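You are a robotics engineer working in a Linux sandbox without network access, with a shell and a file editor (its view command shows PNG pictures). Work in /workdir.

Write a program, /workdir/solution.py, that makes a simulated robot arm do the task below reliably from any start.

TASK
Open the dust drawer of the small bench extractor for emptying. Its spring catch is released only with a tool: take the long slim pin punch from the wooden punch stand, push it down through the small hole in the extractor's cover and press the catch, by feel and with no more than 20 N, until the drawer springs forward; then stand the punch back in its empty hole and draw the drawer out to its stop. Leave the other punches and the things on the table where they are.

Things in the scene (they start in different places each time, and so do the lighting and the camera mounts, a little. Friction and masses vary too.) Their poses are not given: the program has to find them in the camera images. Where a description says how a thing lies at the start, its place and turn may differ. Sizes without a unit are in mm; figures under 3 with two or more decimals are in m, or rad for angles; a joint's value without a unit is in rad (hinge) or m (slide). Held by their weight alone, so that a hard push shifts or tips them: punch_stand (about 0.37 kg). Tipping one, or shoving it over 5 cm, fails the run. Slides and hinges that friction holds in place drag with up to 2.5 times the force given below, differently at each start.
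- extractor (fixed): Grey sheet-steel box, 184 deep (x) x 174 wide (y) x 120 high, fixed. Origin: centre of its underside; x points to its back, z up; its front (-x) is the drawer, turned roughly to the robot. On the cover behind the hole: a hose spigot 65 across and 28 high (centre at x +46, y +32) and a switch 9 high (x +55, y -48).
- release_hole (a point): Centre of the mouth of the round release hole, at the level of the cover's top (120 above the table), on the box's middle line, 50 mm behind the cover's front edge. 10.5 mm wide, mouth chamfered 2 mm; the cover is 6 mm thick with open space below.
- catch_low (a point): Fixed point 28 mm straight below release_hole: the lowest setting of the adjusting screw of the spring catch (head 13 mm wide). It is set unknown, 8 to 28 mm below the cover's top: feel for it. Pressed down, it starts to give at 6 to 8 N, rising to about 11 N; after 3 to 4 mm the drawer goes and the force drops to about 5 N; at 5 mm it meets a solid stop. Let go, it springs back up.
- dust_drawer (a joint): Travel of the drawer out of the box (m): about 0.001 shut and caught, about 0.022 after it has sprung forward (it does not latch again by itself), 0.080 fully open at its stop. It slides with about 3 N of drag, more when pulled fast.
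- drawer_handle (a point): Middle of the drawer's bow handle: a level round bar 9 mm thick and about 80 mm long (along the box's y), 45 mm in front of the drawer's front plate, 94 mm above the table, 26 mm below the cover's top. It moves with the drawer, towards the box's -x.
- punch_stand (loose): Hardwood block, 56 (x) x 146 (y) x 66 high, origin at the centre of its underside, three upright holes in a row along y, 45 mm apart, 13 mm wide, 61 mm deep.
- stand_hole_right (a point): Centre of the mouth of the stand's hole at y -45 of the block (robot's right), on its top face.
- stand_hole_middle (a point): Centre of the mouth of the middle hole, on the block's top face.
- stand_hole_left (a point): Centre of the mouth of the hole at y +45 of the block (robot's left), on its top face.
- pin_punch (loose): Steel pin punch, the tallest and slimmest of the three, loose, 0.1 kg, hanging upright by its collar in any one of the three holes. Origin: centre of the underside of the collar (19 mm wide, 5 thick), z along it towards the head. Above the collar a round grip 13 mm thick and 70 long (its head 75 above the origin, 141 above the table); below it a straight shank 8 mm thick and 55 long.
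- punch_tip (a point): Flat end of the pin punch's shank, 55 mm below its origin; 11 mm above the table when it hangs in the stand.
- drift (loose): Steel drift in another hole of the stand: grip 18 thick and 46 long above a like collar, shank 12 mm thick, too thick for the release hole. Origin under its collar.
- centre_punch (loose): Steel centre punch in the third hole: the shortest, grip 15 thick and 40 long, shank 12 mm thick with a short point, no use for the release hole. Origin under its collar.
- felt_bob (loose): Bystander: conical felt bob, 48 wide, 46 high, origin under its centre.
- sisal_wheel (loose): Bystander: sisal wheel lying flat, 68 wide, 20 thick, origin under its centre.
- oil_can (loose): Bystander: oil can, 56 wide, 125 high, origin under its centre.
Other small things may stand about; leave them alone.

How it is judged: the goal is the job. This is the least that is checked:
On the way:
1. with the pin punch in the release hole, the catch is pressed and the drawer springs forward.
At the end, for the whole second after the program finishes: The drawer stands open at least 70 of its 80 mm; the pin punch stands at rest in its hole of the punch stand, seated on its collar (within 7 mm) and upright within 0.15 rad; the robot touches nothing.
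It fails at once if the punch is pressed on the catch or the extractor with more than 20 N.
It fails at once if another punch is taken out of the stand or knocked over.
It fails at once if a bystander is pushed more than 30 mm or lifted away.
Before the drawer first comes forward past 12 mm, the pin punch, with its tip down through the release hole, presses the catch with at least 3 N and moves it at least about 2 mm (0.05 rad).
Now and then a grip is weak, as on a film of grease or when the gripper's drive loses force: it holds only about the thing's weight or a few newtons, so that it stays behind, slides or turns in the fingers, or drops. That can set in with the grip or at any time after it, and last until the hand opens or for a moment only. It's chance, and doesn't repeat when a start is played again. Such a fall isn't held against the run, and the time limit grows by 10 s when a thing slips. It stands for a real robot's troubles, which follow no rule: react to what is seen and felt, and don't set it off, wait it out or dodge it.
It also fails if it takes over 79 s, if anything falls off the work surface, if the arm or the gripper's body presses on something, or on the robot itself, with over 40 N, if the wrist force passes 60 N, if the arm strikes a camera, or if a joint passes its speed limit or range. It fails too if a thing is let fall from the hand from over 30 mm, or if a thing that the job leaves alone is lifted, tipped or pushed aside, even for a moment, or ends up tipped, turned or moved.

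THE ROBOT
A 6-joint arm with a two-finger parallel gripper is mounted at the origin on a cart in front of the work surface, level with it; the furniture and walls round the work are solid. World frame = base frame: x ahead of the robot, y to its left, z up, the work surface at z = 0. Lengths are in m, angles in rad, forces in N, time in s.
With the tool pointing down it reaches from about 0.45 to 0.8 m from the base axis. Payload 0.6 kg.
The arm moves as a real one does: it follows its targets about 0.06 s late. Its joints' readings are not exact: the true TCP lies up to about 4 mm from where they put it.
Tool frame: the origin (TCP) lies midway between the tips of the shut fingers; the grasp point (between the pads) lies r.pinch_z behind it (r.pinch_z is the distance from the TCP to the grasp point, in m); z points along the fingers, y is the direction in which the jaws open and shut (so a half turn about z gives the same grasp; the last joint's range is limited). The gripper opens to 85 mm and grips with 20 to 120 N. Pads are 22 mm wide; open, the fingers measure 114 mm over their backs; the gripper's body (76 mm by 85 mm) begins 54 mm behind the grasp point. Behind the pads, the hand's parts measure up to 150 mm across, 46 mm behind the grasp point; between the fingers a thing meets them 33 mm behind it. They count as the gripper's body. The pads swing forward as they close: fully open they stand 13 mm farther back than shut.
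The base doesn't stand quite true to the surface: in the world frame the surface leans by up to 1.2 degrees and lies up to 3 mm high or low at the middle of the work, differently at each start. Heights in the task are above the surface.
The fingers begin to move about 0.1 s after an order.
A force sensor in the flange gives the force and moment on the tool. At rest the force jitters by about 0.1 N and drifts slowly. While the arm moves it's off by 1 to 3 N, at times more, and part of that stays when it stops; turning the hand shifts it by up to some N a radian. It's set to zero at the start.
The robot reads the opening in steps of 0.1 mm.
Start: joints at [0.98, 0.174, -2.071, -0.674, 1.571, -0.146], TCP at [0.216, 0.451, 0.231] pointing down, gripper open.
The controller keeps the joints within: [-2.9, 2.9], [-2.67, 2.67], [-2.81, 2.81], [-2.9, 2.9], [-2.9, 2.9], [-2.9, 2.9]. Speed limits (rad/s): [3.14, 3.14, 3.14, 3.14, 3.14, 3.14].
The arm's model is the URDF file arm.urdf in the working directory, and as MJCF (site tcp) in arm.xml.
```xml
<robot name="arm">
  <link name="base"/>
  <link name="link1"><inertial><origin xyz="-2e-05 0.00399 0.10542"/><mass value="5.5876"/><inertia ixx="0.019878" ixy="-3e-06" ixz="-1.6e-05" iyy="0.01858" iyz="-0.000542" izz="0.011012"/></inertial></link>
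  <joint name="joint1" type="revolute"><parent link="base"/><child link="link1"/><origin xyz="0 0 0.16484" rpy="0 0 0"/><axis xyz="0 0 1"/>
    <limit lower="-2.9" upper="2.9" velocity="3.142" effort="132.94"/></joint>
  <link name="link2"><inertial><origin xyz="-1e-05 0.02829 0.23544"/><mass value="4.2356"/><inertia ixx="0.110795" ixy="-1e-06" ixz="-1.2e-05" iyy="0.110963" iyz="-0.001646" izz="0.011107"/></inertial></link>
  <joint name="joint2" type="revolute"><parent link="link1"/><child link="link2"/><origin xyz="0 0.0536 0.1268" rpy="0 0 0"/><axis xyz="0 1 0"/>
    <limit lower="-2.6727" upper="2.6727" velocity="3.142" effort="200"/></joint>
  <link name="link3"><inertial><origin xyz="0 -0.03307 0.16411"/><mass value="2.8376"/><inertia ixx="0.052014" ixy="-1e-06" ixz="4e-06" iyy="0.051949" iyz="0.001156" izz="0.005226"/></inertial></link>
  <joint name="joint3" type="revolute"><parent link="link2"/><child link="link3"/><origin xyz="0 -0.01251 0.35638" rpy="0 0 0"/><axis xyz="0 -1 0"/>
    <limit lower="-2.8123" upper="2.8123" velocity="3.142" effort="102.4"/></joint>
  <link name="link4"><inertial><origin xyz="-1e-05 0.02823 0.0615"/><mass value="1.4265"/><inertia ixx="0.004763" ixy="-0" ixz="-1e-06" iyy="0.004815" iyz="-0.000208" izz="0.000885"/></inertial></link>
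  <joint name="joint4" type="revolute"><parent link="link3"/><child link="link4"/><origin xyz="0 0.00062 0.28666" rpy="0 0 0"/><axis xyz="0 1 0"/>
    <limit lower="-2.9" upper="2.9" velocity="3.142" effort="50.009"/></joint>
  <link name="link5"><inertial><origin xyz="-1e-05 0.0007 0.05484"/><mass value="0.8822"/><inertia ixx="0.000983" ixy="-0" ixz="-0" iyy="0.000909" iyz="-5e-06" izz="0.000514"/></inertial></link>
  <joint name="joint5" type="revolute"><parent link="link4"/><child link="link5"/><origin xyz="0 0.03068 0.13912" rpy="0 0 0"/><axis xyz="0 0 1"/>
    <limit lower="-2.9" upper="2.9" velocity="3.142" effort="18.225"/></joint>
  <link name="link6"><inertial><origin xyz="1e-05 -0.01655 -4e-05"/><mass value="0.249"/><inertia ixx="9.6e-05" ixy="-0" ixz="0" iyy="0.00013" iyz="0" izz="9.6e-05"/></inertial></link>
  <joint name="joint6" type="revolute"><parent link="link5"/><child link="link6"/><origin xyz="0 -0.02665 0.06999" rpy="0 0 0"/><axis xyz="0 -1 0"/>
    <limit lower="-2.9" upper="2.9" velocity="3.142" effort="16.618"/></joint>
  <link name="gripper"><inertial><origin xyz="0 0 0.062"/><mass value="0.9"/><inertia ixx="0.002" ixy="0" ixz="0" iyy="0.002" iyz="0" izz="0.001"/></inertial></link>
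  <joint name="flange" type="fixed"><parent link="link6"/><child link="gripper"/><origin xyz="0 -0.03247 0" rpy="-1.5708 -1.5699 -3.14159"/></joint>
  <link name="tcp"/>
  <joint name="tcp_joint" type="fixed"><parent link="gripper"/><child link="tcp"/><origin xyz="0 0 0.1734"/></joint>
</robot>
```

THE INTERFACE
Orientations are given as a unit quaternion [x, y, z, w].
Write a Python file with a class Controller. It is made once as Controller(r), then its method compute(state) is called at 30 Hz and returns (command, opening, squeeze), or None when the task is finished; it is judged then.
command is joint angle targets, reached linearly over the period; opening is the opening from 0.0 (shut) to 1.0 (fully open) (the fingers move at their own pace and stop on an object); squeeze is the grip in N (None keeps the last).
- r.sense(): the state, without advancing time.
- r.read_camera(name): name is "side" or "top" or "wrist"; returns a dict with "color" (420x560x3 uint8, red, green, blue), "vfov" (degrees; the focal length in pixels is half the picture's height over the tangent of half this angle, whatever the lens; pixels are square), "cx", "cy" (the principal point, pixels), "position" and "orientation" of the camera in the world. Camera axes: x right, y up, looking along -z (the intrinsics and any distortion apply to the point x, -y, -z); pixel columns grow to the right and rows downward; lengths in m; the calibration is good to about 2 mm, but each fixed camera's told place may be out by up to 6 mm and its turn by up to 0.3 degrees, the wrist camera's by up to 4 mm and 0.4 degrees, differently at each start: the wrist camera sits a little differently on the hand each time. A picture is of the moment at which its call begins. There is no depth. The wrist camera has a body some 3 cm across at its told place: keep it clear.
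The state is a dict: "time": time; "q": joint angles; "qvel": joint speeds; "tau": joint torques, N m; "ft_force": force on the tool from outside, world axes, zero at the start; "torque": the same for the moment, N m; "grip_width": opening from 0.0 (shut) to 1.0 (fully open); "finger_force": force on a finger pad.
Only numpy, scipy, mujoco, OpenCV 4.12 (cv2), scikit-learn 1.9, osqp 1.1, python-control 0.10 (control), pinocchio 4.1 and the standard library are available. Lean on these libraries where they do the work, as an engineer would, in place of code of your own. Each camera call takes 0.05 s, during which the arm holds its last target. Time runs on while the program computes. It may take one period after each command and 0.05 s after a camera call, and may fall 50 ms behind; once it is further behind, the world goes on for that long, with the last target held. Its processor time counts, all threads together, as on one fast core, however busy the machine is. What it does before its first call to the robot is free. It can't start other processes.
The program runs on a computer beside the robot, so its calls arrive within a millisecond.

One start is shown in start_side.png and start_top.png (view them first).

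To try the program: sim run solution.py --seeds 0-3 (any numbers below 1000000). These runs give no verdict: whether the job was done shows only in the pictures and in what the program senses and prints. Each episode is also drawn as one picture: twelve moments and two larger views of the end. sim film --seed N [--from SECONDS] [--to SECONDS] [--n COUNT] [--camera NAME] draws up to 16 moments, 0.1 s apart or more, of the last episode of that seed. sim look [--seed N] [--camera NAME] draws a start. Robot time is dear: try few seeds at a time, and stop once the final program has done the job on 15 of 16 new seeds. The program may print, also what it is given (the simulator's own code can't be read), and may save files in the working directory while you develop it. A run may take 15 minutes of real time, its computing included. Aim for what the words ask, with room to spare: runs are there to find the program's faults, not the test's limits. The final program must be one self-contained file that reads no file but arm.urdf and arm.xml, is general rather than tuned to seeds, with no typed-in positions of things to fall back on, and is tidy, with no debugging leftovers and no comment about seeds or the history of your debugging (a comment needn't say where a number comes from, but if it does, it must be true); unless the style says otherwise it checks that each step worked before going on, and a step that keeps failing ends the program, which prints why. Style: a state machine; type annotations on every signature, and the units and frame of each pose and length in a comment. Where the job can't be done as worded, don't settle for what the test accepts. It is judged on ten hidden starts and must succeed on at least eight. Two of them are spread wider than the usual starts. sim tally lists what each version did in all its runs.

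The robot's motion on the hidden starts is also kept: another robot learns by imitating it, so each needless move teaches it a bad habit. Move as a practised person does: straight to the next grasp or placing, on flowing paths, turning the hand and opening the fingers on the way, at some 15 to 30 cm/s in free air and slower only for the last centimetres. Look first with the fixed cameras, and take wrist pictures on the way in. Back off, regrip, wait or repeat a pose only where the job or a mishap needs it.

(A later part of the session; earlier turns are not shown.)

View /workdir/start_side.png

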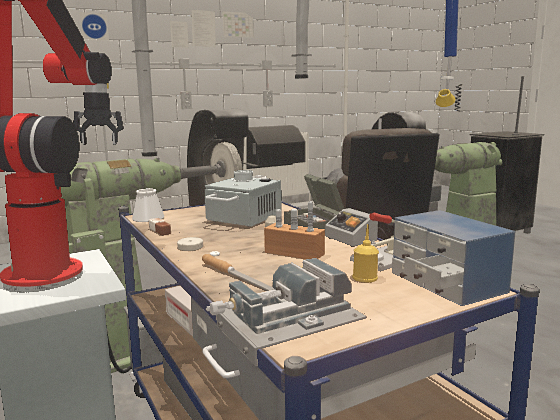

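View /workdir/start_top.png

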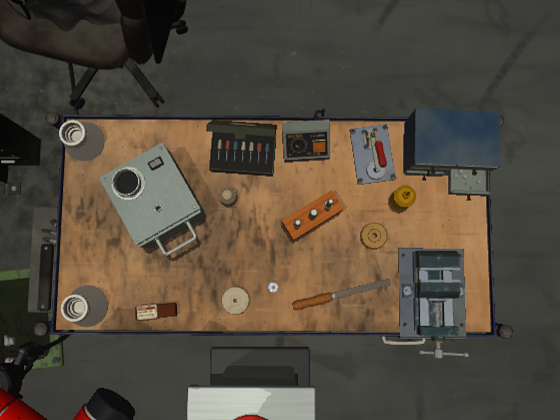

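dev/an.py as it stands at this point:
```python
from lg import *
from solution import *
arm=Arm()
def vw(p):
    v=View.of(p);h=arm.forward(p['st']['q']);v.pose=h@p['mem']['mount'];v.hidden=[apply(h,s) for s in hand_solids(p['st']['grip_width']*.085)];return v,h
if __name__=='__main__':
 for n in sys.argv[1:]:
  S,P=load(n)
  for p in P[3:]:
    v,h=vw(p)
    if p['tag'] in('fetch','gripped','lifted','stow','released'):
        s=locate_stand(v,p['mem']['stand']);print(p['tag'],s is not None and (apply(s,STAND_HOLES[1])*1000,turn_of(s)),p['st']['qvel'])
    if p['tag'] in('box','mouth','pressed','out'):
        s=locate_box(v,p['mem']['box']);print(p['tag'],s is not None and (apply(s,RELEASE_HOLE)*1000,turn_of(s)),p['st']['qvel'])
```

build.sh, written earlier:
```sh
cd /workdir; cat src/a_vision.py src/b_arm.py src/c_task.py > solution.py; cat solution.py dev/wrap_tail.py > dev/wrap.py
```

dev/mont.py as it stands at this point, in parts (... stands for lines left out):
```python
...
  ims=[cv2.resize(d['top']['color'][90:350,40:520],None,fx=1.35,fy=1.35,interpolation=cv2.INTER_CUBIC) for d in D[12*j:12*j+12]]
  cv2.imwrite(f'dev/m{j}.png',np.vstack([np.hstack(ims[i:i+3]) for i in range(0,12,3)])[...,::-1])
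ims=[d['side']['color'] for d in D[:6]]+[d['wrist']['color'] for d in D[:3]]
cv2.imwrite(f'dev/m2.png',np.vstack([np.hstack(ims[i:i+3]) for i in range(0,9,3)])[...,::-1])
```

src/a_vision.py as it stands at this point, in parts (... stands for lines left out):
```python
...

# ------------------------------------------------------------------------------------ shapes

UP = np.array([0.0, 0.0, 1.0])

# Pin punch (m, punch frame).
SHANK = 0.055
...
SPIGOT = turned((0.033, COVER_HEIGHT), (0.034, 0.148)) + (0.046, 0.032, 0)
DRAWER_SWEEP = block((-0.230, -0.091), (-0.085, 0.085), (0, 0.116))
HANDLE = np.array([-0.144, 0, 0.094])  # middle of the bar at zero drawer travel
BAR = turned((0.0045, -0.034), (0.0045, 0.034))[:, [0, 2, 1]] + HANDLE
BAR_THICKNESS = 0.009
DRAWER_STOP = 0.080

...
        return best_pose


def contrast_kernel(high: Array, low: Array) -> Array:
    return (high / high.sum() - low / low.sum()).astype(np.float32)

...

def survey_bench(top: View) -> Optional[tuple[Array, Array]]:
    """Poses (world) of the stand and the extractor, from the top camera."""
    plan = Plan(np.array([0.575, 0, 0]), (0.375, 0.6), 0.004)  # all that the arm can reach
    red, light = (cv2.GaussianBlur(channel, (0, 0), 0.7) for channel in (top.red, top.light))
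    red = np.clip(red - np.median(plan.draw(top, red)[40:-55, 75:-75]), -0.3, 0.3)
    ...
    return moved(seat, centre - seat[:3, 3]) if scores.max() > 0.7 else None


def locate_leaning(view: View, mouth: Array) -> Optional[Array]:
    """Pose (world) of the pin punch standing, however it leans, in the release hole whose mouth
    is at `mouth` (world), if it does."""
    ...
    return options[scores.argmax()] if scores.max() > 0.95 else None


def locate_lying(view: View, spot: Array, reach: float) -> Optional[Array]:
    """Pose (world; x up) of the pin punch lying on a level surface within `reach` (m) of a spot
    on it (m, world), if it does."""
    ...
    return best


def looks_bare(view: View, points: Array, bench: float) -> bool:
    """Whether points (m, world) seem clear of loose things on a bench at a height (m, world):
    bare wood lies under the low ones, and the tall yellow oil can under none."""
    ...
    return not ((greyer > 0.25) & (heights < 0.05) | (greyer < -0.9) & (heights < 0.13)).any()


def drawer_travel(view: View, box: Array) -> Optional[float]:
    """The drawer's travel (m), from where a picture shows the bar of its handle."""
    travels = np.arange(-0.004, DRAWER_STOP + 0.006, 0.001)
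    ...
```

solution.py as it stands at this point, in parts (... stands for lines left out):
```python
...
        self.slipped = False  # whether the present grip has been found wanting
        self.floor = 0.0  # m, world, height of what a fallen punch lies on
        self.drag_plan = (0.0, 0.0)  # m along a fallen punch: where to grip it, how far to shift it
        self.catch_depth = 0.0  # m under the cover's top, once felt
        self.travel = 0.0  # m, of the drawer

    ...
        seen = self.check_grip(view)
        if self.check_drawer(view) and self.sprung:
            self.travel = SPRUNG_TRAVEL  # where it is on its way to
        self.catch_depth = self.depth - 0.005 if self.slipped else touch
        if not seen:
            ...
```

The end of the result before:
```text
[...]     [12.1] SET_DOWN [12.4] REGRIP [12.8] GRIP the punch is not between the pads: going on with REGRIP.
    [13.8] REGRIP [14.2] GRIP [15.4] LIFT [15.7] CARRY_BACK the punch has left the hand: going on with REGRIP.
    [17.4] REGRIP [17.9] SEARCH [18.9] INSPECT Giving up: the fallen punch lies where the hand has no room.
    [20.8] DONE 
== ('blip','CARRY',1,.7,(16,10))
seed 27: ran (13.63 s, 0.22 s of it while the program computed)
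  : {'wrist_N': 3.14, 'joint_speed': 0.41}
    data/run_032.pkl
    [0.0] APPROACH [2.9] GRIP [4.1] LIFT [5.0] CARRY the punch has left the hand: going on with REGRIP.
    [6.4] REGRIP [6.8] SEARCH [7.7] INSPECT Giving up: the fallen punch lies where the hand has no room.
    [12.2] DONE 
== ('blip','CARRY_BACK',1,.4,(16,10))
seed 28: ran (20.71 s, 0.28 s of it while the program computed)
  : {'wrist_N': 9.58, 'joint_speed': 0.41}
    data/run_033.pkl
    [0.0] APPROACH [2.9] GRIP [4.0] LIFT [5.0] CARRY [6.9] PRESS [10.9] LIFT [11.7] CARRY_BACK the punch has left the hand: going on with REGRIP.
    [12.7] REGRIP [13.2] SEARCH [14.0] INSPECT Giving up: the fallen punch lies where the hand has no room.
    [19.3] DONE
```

```bash
cd /workdir; python - <<'E'
import sys; sys.path.insert(0,'dev')
from an import *
S,P=load(31)
grid([cv2.resize(p['color'][130:400,170:390],None,fx=1.7,fy=1.7) for p in P[6:14]],4,'dev/m2.png')
for p in P[6:14]: m=p['mem'];print(p['tag'],round(p['st']['time'],1),(m['held'][[0,2,0],[3,3,2]]*1000).round(1),m['punch'][:3,2],(apply(inv(m['box']@make_pose(RELEASE_HOLE))@m['punch'],TIP)*1000).round(1),round(m['catch_depth'],4),m['travel'],round(p['st']['finger_force']),round(p['st']['grip_width']*85,1))
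ims=[]
for n,idx in ((30,range(8,16)),(31,[-1]),(32,[-1]),(33,[-2,-1])):
  S,P=load(n)
  for i in idx:
    p=P[i];im=p['color'].copy();cv2.putText(im,f"{n} {p['tag']} {p['st']['time']:.1f}",(5,20),0,.7,(0,255,0),2);ims.append(im)
grid([cv2.resize(i,None,fx=.85,fy=.85,interpolation=cv2.INTER_AREA) for i in ims],4,'dev/m3.png')
E
python dev/lg.py 31 7 16
```

View /workdir/dev/m1.png

View /workdir/dev/m2.png

View /workdir/dev/m3.png

```text
bring_over_hole 7.4 [ 0.  31.  -4.1] [0.0018 0.0051 1.    ] [-243.3 -249.1 -113.2] 0.0 0.0 49 11.6
press 12.1 [ 0.  31.  -4.1] [0.0018 0.0051 1.    ] [-245.2 -247.8 -106.3] 0.0 0.0 51 11.6
regrip 12.8 [-0.3 20.7  3.9] [0.0018 0.0051 1.    ] [-245.2 -247.8 -106.3] 0.0137 0.022 0 39.2
grip 13.8 [-0.3 20.7  3.9] [-0.0569 -0.0656  0.9962] [  1.8  -0.5 -14.9] 0.0137 0.021 0 1.9
regrip 14.2 [-0.3 20.7  3.9] [-0.0569 -0.0656  0.9962] [  1.8  -0.5 -14.9] 0.0137 0.021 0 38.0
grip 15.4 [-0.3 20.7  3.9] [ 0.0432 -0.3505  0.9356] [ 0.8  1.7 -5.7] 0.0137 0.02 49 10.9
lift 15.7 [  0.2  22.7 -30.1] [ 0.0432 -0.3505  0.9356] [ 0.8  1.7 -5.7] 0.0137 0.02 48 10.9
bring_over_hole 17.4 [  0.2  22.7 -30.1] [ 0.0432 -0.3505  0.9356] [ 0.8  1.7 -5.7] 0.0137 0.02 0 0.0
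```

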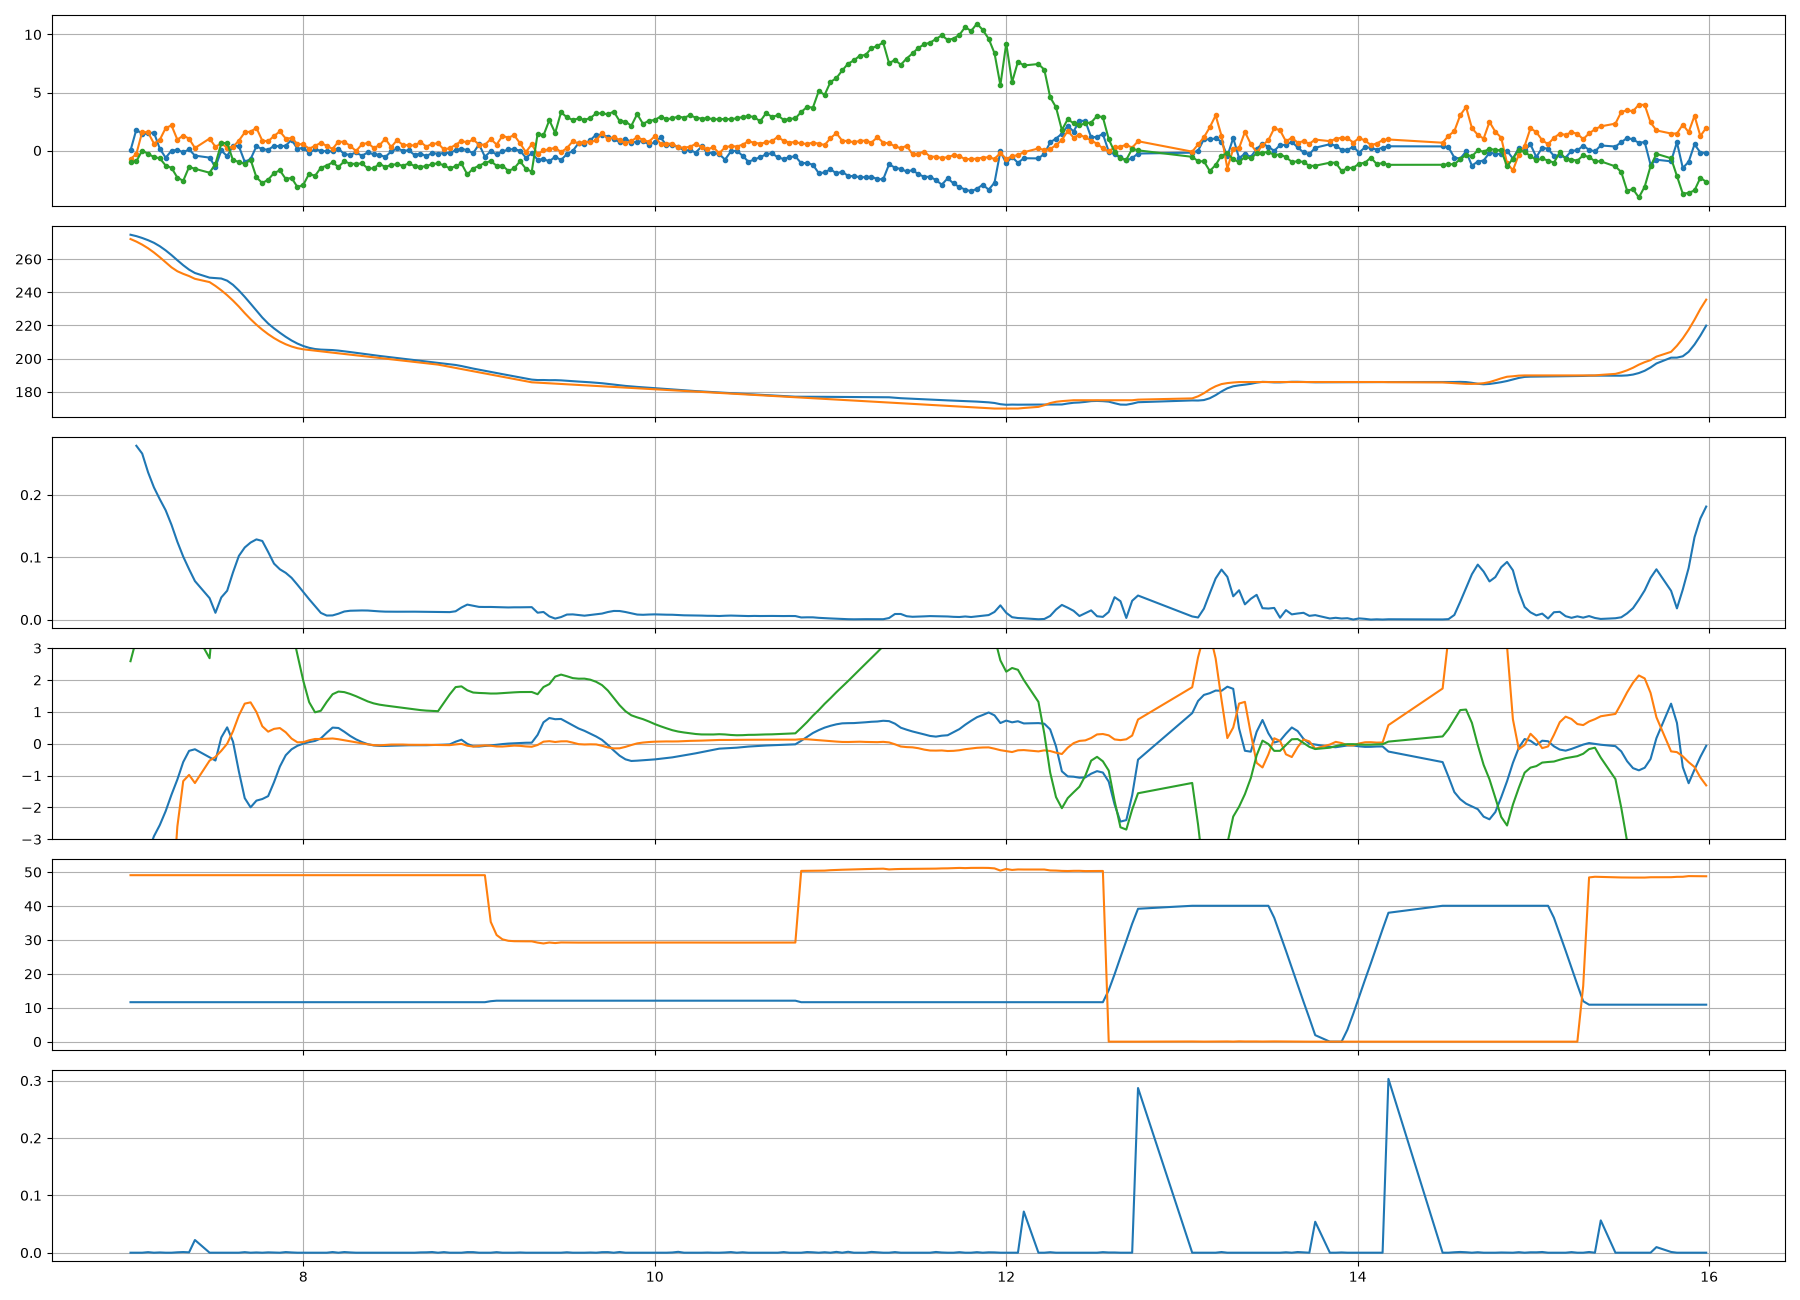

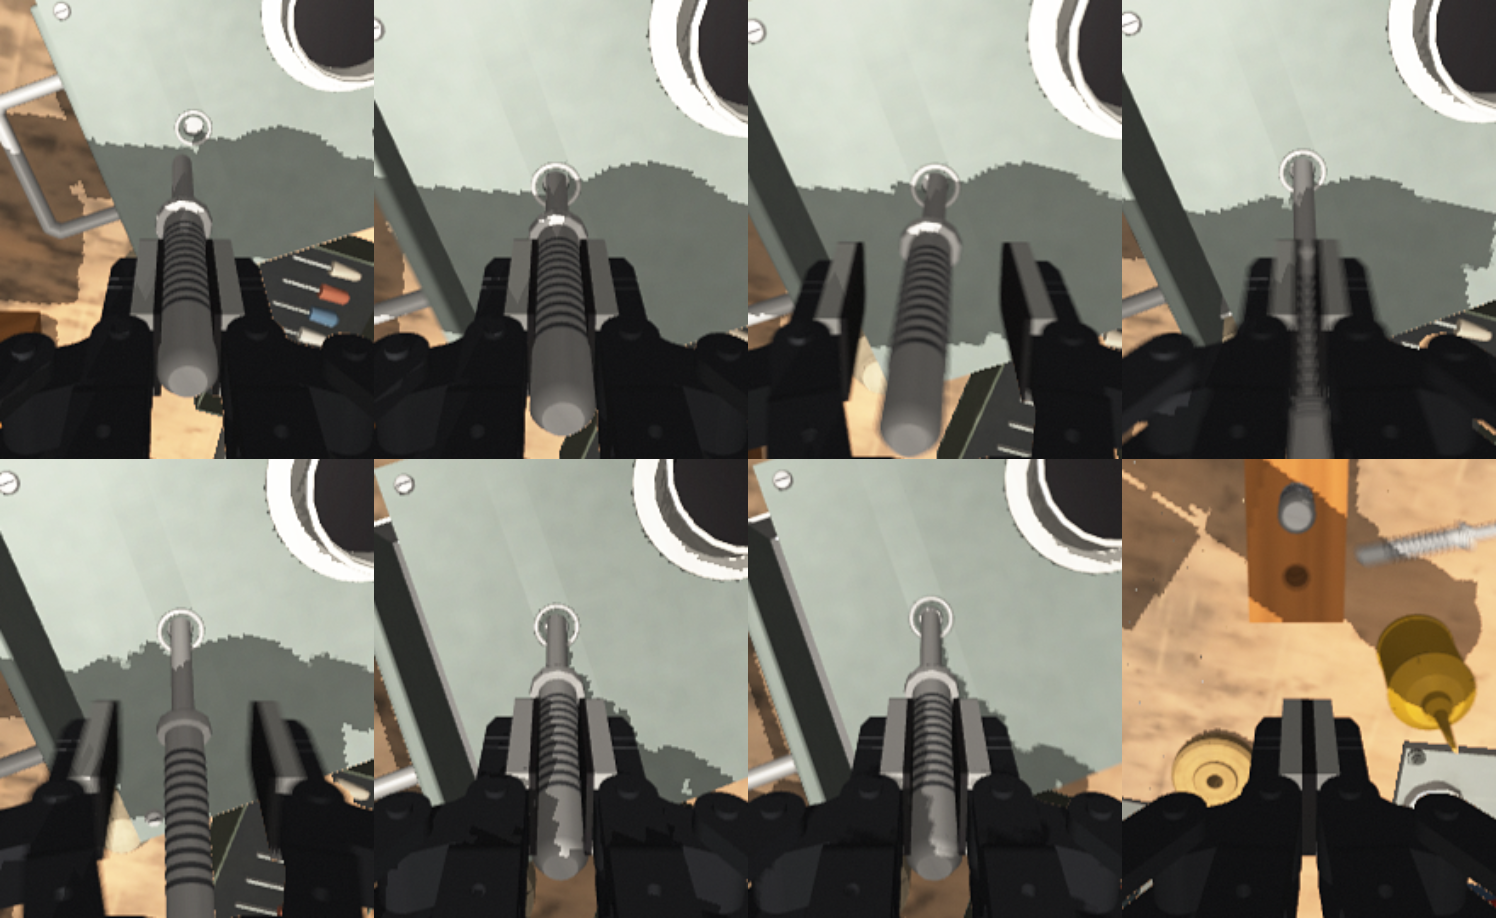

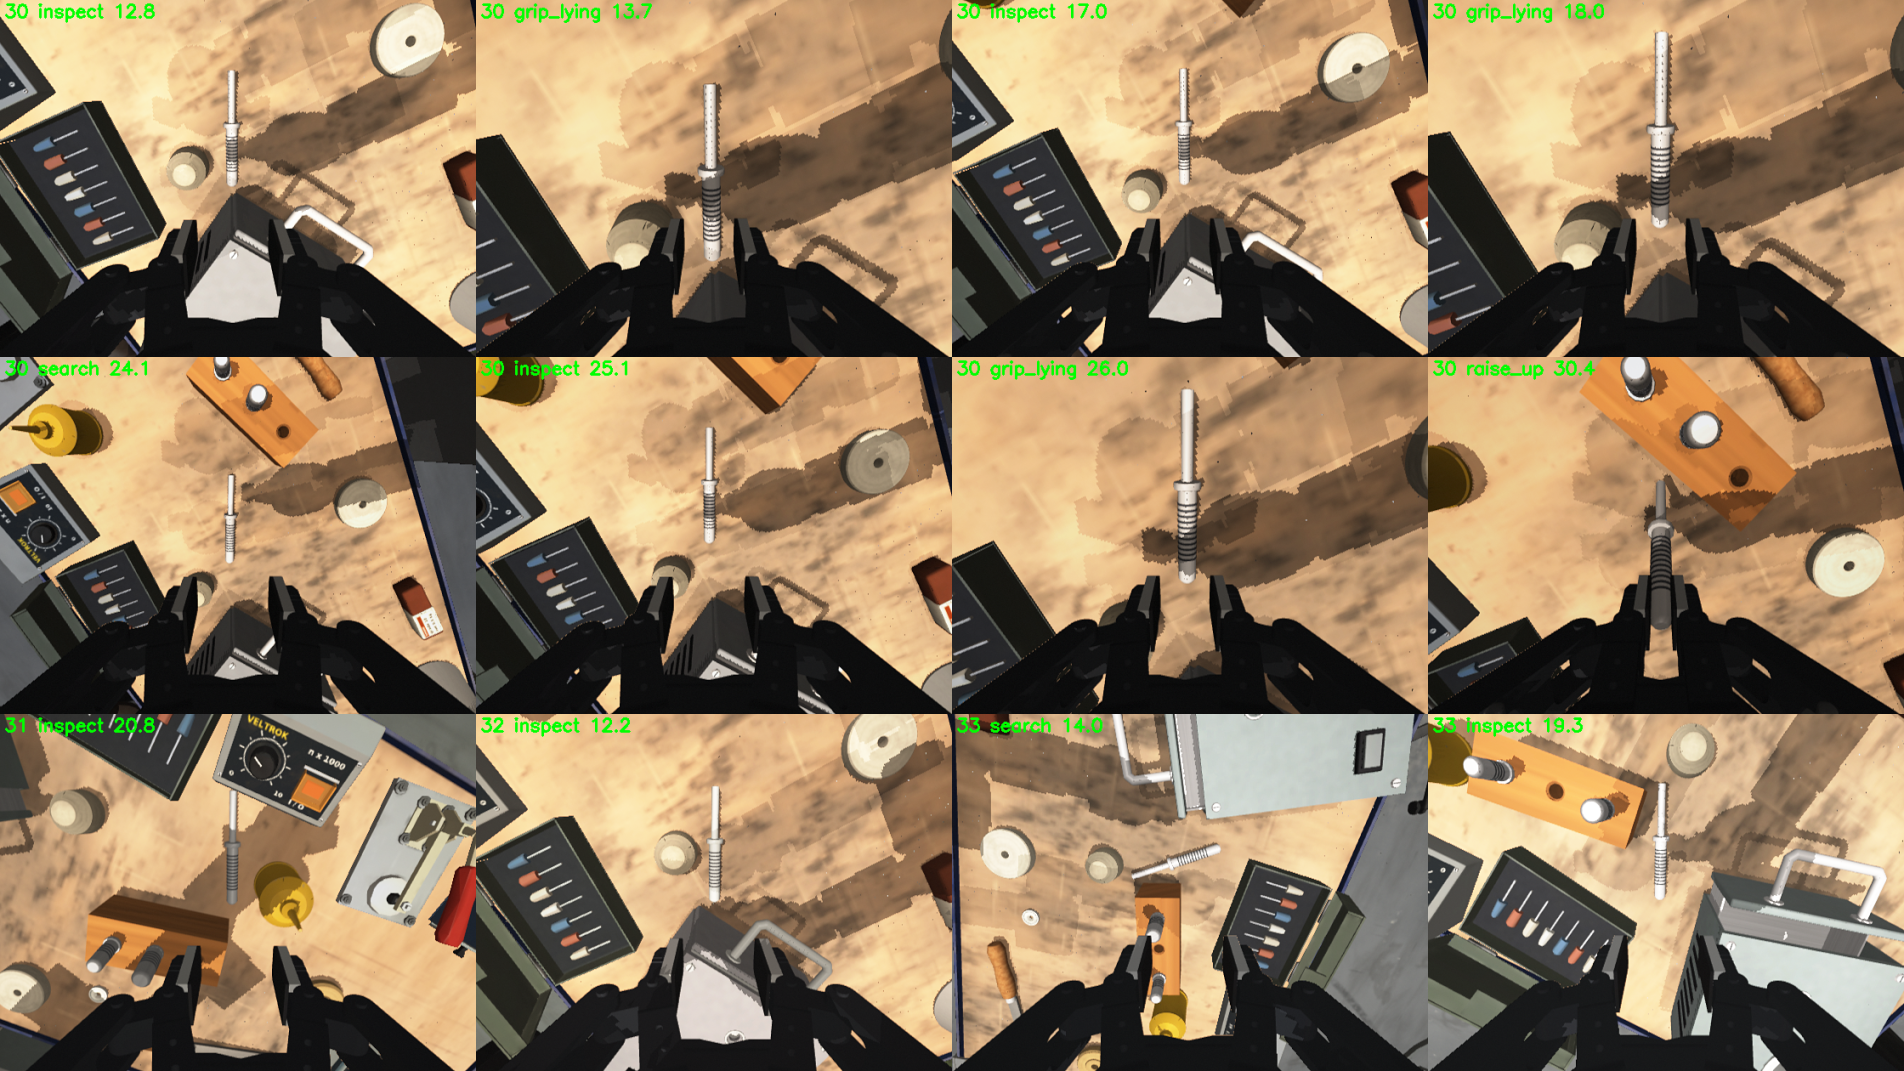

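```bash
cd /workdir; python - <<'E'
s=open('src/a_vision.py').read()
a=s.index("def looks_bare(");b=s.index("def drawer_travel(")
s=s[:a]+'''def obstacle_heights(top: View, box: Array, travel: float) -> Array:
    """Rough heights (m over the bench) on the BENCH_PLAN: what is not bare wood in the top
    picture is low if beige and tall otherwise. The drawer is drawn at its travel (m)."""
    greyer = off_bench(top, top.grey, 0)
    tall = COVER_HEIGHT - 0.003
    heights = np.select([(greyer > 0.65) | (greyer < -0.45), abs(greyer) > 0.25], [tall, 0.05])
    local = apply(inv(box), BENCH_PLAN.points)[..., :2]
    for solid, height in ((FRONT_PLATE - (travel, 0, 0), tall), (BOW - (travel, 0, 0), tall),
                          (BOX, tall), (SPIGOT, SPIGOT[:, 2].max())):
        inside = (local > solid[:, :2].min(axis=0)) & (local < solid[:, :2].max(axis=0))
        heights[inside.all(axis=-1)] = height
    return cv2.dilate(heights, np.ones((3, 3)))


def is_clear(heights: Array, points: Array) -> bool:
    """Whether points (m; world, but z over the bench) keep above the obstacles' heights (m)."""
    cells = np.round((points[..., :2] - BENCH_PLAN.points[0, 0, :2]) / BENCH_PLAN.cell).astype(int)
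    rows, columns = np.clip(cells, 0, np.array(heights.shape) - 1).reshape(-1, 2).T
    return bool((points[..., 2].ravel() > heights[rows, columns] - 0.001).all())


'''+s[b:]
a=s.index("    plan = Plan(np.array([0.575");b=s.index("    level = (")
s=s[:a]+'''    wood = np.clip(off_bench(top, top.red, STAND_HEIGHT), 0, 0.3)
    metal = np.clip(off_bench(top, top.red, COVER_HEIGHT), -0.3, 0.3)
    stand = BENCH_PLAN.search([wood], stand_kernels, 0.096)
    box = BENCH_PLAN.search([metal, off_bench(top, top.light, SPIGOT[:, 2].max())], box_kernels, 0.152)
'''+s[b:]
s=s.replace('''def contrast_kernel(''','''BENCH_PLAN = Plan(np.array([0.575, 0, 0]), (0.375, 0.6), 0.004)  # all the arm's reach ahead


def off_bench(top: View, channel: Array, height: float) -> Array:
    """A channel on the BENCH_PLAN at a height (m), less its usual value on the bare bench."""
    drawing = BENCH_PLAN.draw(top, cv2.GaussianBlur(channel, (0, 0), 0.7), height)
    return drawing - np.median(drawing[40:-55, 75:-75])


def contrast_kernel(''')
s=s.replace("BAR = turned((0.0045, -0.034), (0.0045, 0.034))[:, [0, 2, 1]] + HANDLE\n","BOW = block((-0.149, -0.099), (-0.047, 0.047), (0.089, 0.099))\nFRONT_PLATE = block((-0.099, -0.060), (-0.085, 0.085), (0, 0.116))  # with what follows it out\n")
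a=s.index("def locate_leaning(");b=s.index("def locate_lying(")
s=s[:a]+'''def locate_leaning(view: View, mouth: Array, catch_depth: Optional[float]) -> Optional[Array]:
    """Pose (world) of the pin punch standing, however it leans, in the release hole whose mouth
    is at `mouth` (world), if it does. It is likeliest to rest at the catch's depth (m)."""
    shifts, tilts = spread(0.0012, 0.0006), spread(0.012, 0.004)
    best_score, best = 0.95, None
    for depth in (*np.arange(0.006, 0.034, 0.002), SHANK):
        leans = spread(min(0.45, 0.008 / depth), 0.012)
        options = variations(mouth @ make_pose((SHANK - depth) * UP), depth - SHANK, roll=leans, pitch=leans)
        options = np.vstack([variations(pose, depth - SHANK, shifts, shifts[::2], 0, tilts, tilts)
                             for pose in options[np.argsort(outline_scores(view, options))[-2:]]])
        scores = outline_scores(view, options) + groove_scores(view, options)
        if catch_depth is not None:
            scores -= min(10 * abs(depth - catch_depth), 0.1)
        if DBG: print(round(depth,3),scores.max().round(2),options[scores.argmax()][:3,2],(apply(inv(mouth)@options[scores.argmax()],TIP)*1000).round(1))
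        if scores.max() > best_score:
            best_score, best = scores.max(), options[scores.argmax()]
    return best


'''+s[b:]
s=s.replace("UP = np.array([0.0, 0.0, 1.0])","DBG=0\nUP = np.array([0.0, 0.0, 1.0])")
open('src/a_vision.py','w').write(s)
E
sh dev/build.sh; python - <<'E'
import sys; sys.path.insert(0,'dev')
from an import *
import solution,time
solution.DBG=1
for n,k in ((31,1),(21,0)):
  S,P=load(n);p=[p for p in P if p['tag']=='regrip'][k];v,h=vw(p);t=time.time()
  locate_leaning(v,locate_box(v,p['mem']['box'])@make_pose(RELEASE_HOLE),None);print(time.time()-t,p['mem']['catch_depth'])
ims=[]
for n in (31,32,33,11,20,23):
  S,P=load(n);top=View.of(P[0]);st,b=survey_bench(top);H=obstacle_heights(top,b,.022)
  ims+=[BENCH_PLAN.draw(top,top.color)[::-1,::-1],np.repeat((H*1700).astype(np.uint8)[::-1,::-1,None],3,2)]
grid([cv2.resize(i,None,fx=1.5,fy=1.5) for i in ims],4)
E
```

View /workdir/dev/m0.png

```text
0.006 1.57 [ 0.0486 -0.3515  0.9349] [ 0.4  1.9 -5.7]
0.008 1.57 [ 0.0547 -0.3875  0.9202] [ 1.4  2.8 -7.3]
0.01 1.54 [ 0.0554 -0.4089  0.9109] [ 1.9  2.6 -9.5]
0.012 1.53 [ 0.0702 -0.4428  0.8938] [  1.8   3.8 -11.3]
0.014 1.08 [ 0.026  -0.2844  0.9584] [  1.4   2.4 -13.8]
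0.016 1.22 [ 0.0432 -0.337   0.9405] [  2.5   6.  -14.7]
0.018 1.28 [ 0.0419 -0.3692  0.9284] [  3.7   7.1 -16.2]
0.02 1.25 [ 0.0601 -0.4017  0.9138] [  3.5   8.5 -17.8]
0.022 0.62 [-0.1845 -0.0785  0.9797] [  3.3  -0.8 -21.8]
0.024 0.87 [ 0.0139 -0.2599  0.9655] [  2.7   4.2 -23.5]
0.026 0.88 [ 0.0313 -0.3129  0.9493] [  4.    8.4 -24.3]
0.028 0.86 [ 0.0246 -0.3172  0.948 ] [  4.5   6.7 -26.8]
0.03 0.68 [-0.0071 -0.2362  0.9717] [  4.9   4.6 -29.3]
0.032 0.61 [-0.2101 -0.1245  0.9697] [  8.    0.8 -31. ]
0.034 0.74 [ 0.0138 -0.2876  0.9577] [  5.3   7.3 -32.8]
0.055 0.59 [-0.0393 -0.082   0.9959] [  4.6   2.6 -54.7]
0.4682166576385498 0.013685287158470626
0.006 1.23 [-0.0109  0.051   0.9986] [-0.6 -0.3 -6. ]
0.008 1.51 [0.0001 0.0339 0.9994] [-0.6  1.  -8. ]
0.01 1.64 [0.0083 0.0242 0.9997] [ -0.7   1.  -10. ]
0.012 1.57 [0.0083 0.0242 0.9997] [ -0.7  -0.2 -12. ]
0.014 1.61 [0.0127 0.013  0.9998] [ -0.7  -0.1 -14. ]
0.016 1.64 [0.0268 0.01   0.9996] [ -0.9   0.1 -16. ]
0.018 1.63 [0.0268 0.01   0.9996] [ -1.   -1.1 -18. ]
0.02 1.58 [ 0.037  -0.0161  0.9992] [ -0.4   0.6 -20. ]
0.022 1.47 [ 0.0422 -0.0183  0.9989] [ -1.1  -0.4 -22. ]
0.024 1.24 [ 0.0494 -0.0584  0.9971] [  0.8   0.6 -24. ]
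0.026 1.15 [ 0.0626 -0.0703  0.9956] [  0.6   1.2 -26. ]
0.028 1.1 [ 0.0848 -0.083   0.9929] [ -1.1   1.9 -27.9]
0.03 1.08 [ 0.092  -0.1015  0.9906] [ -1.2   2.8 -29.9]
0.032 1.0 [ 0.1283 -0.1508  0.9802] [ -1.8   4.9 -31.6]
0.034 0.94 [ 0.1612 -0.1587  0.9741] [ -3.4   6.  -33.3]
0.055 0.78 [-0.0398  0.0696  0.9968] [  2.3  -5.4 -54.7]
0.4352610111236572 0.017448426874554057
```

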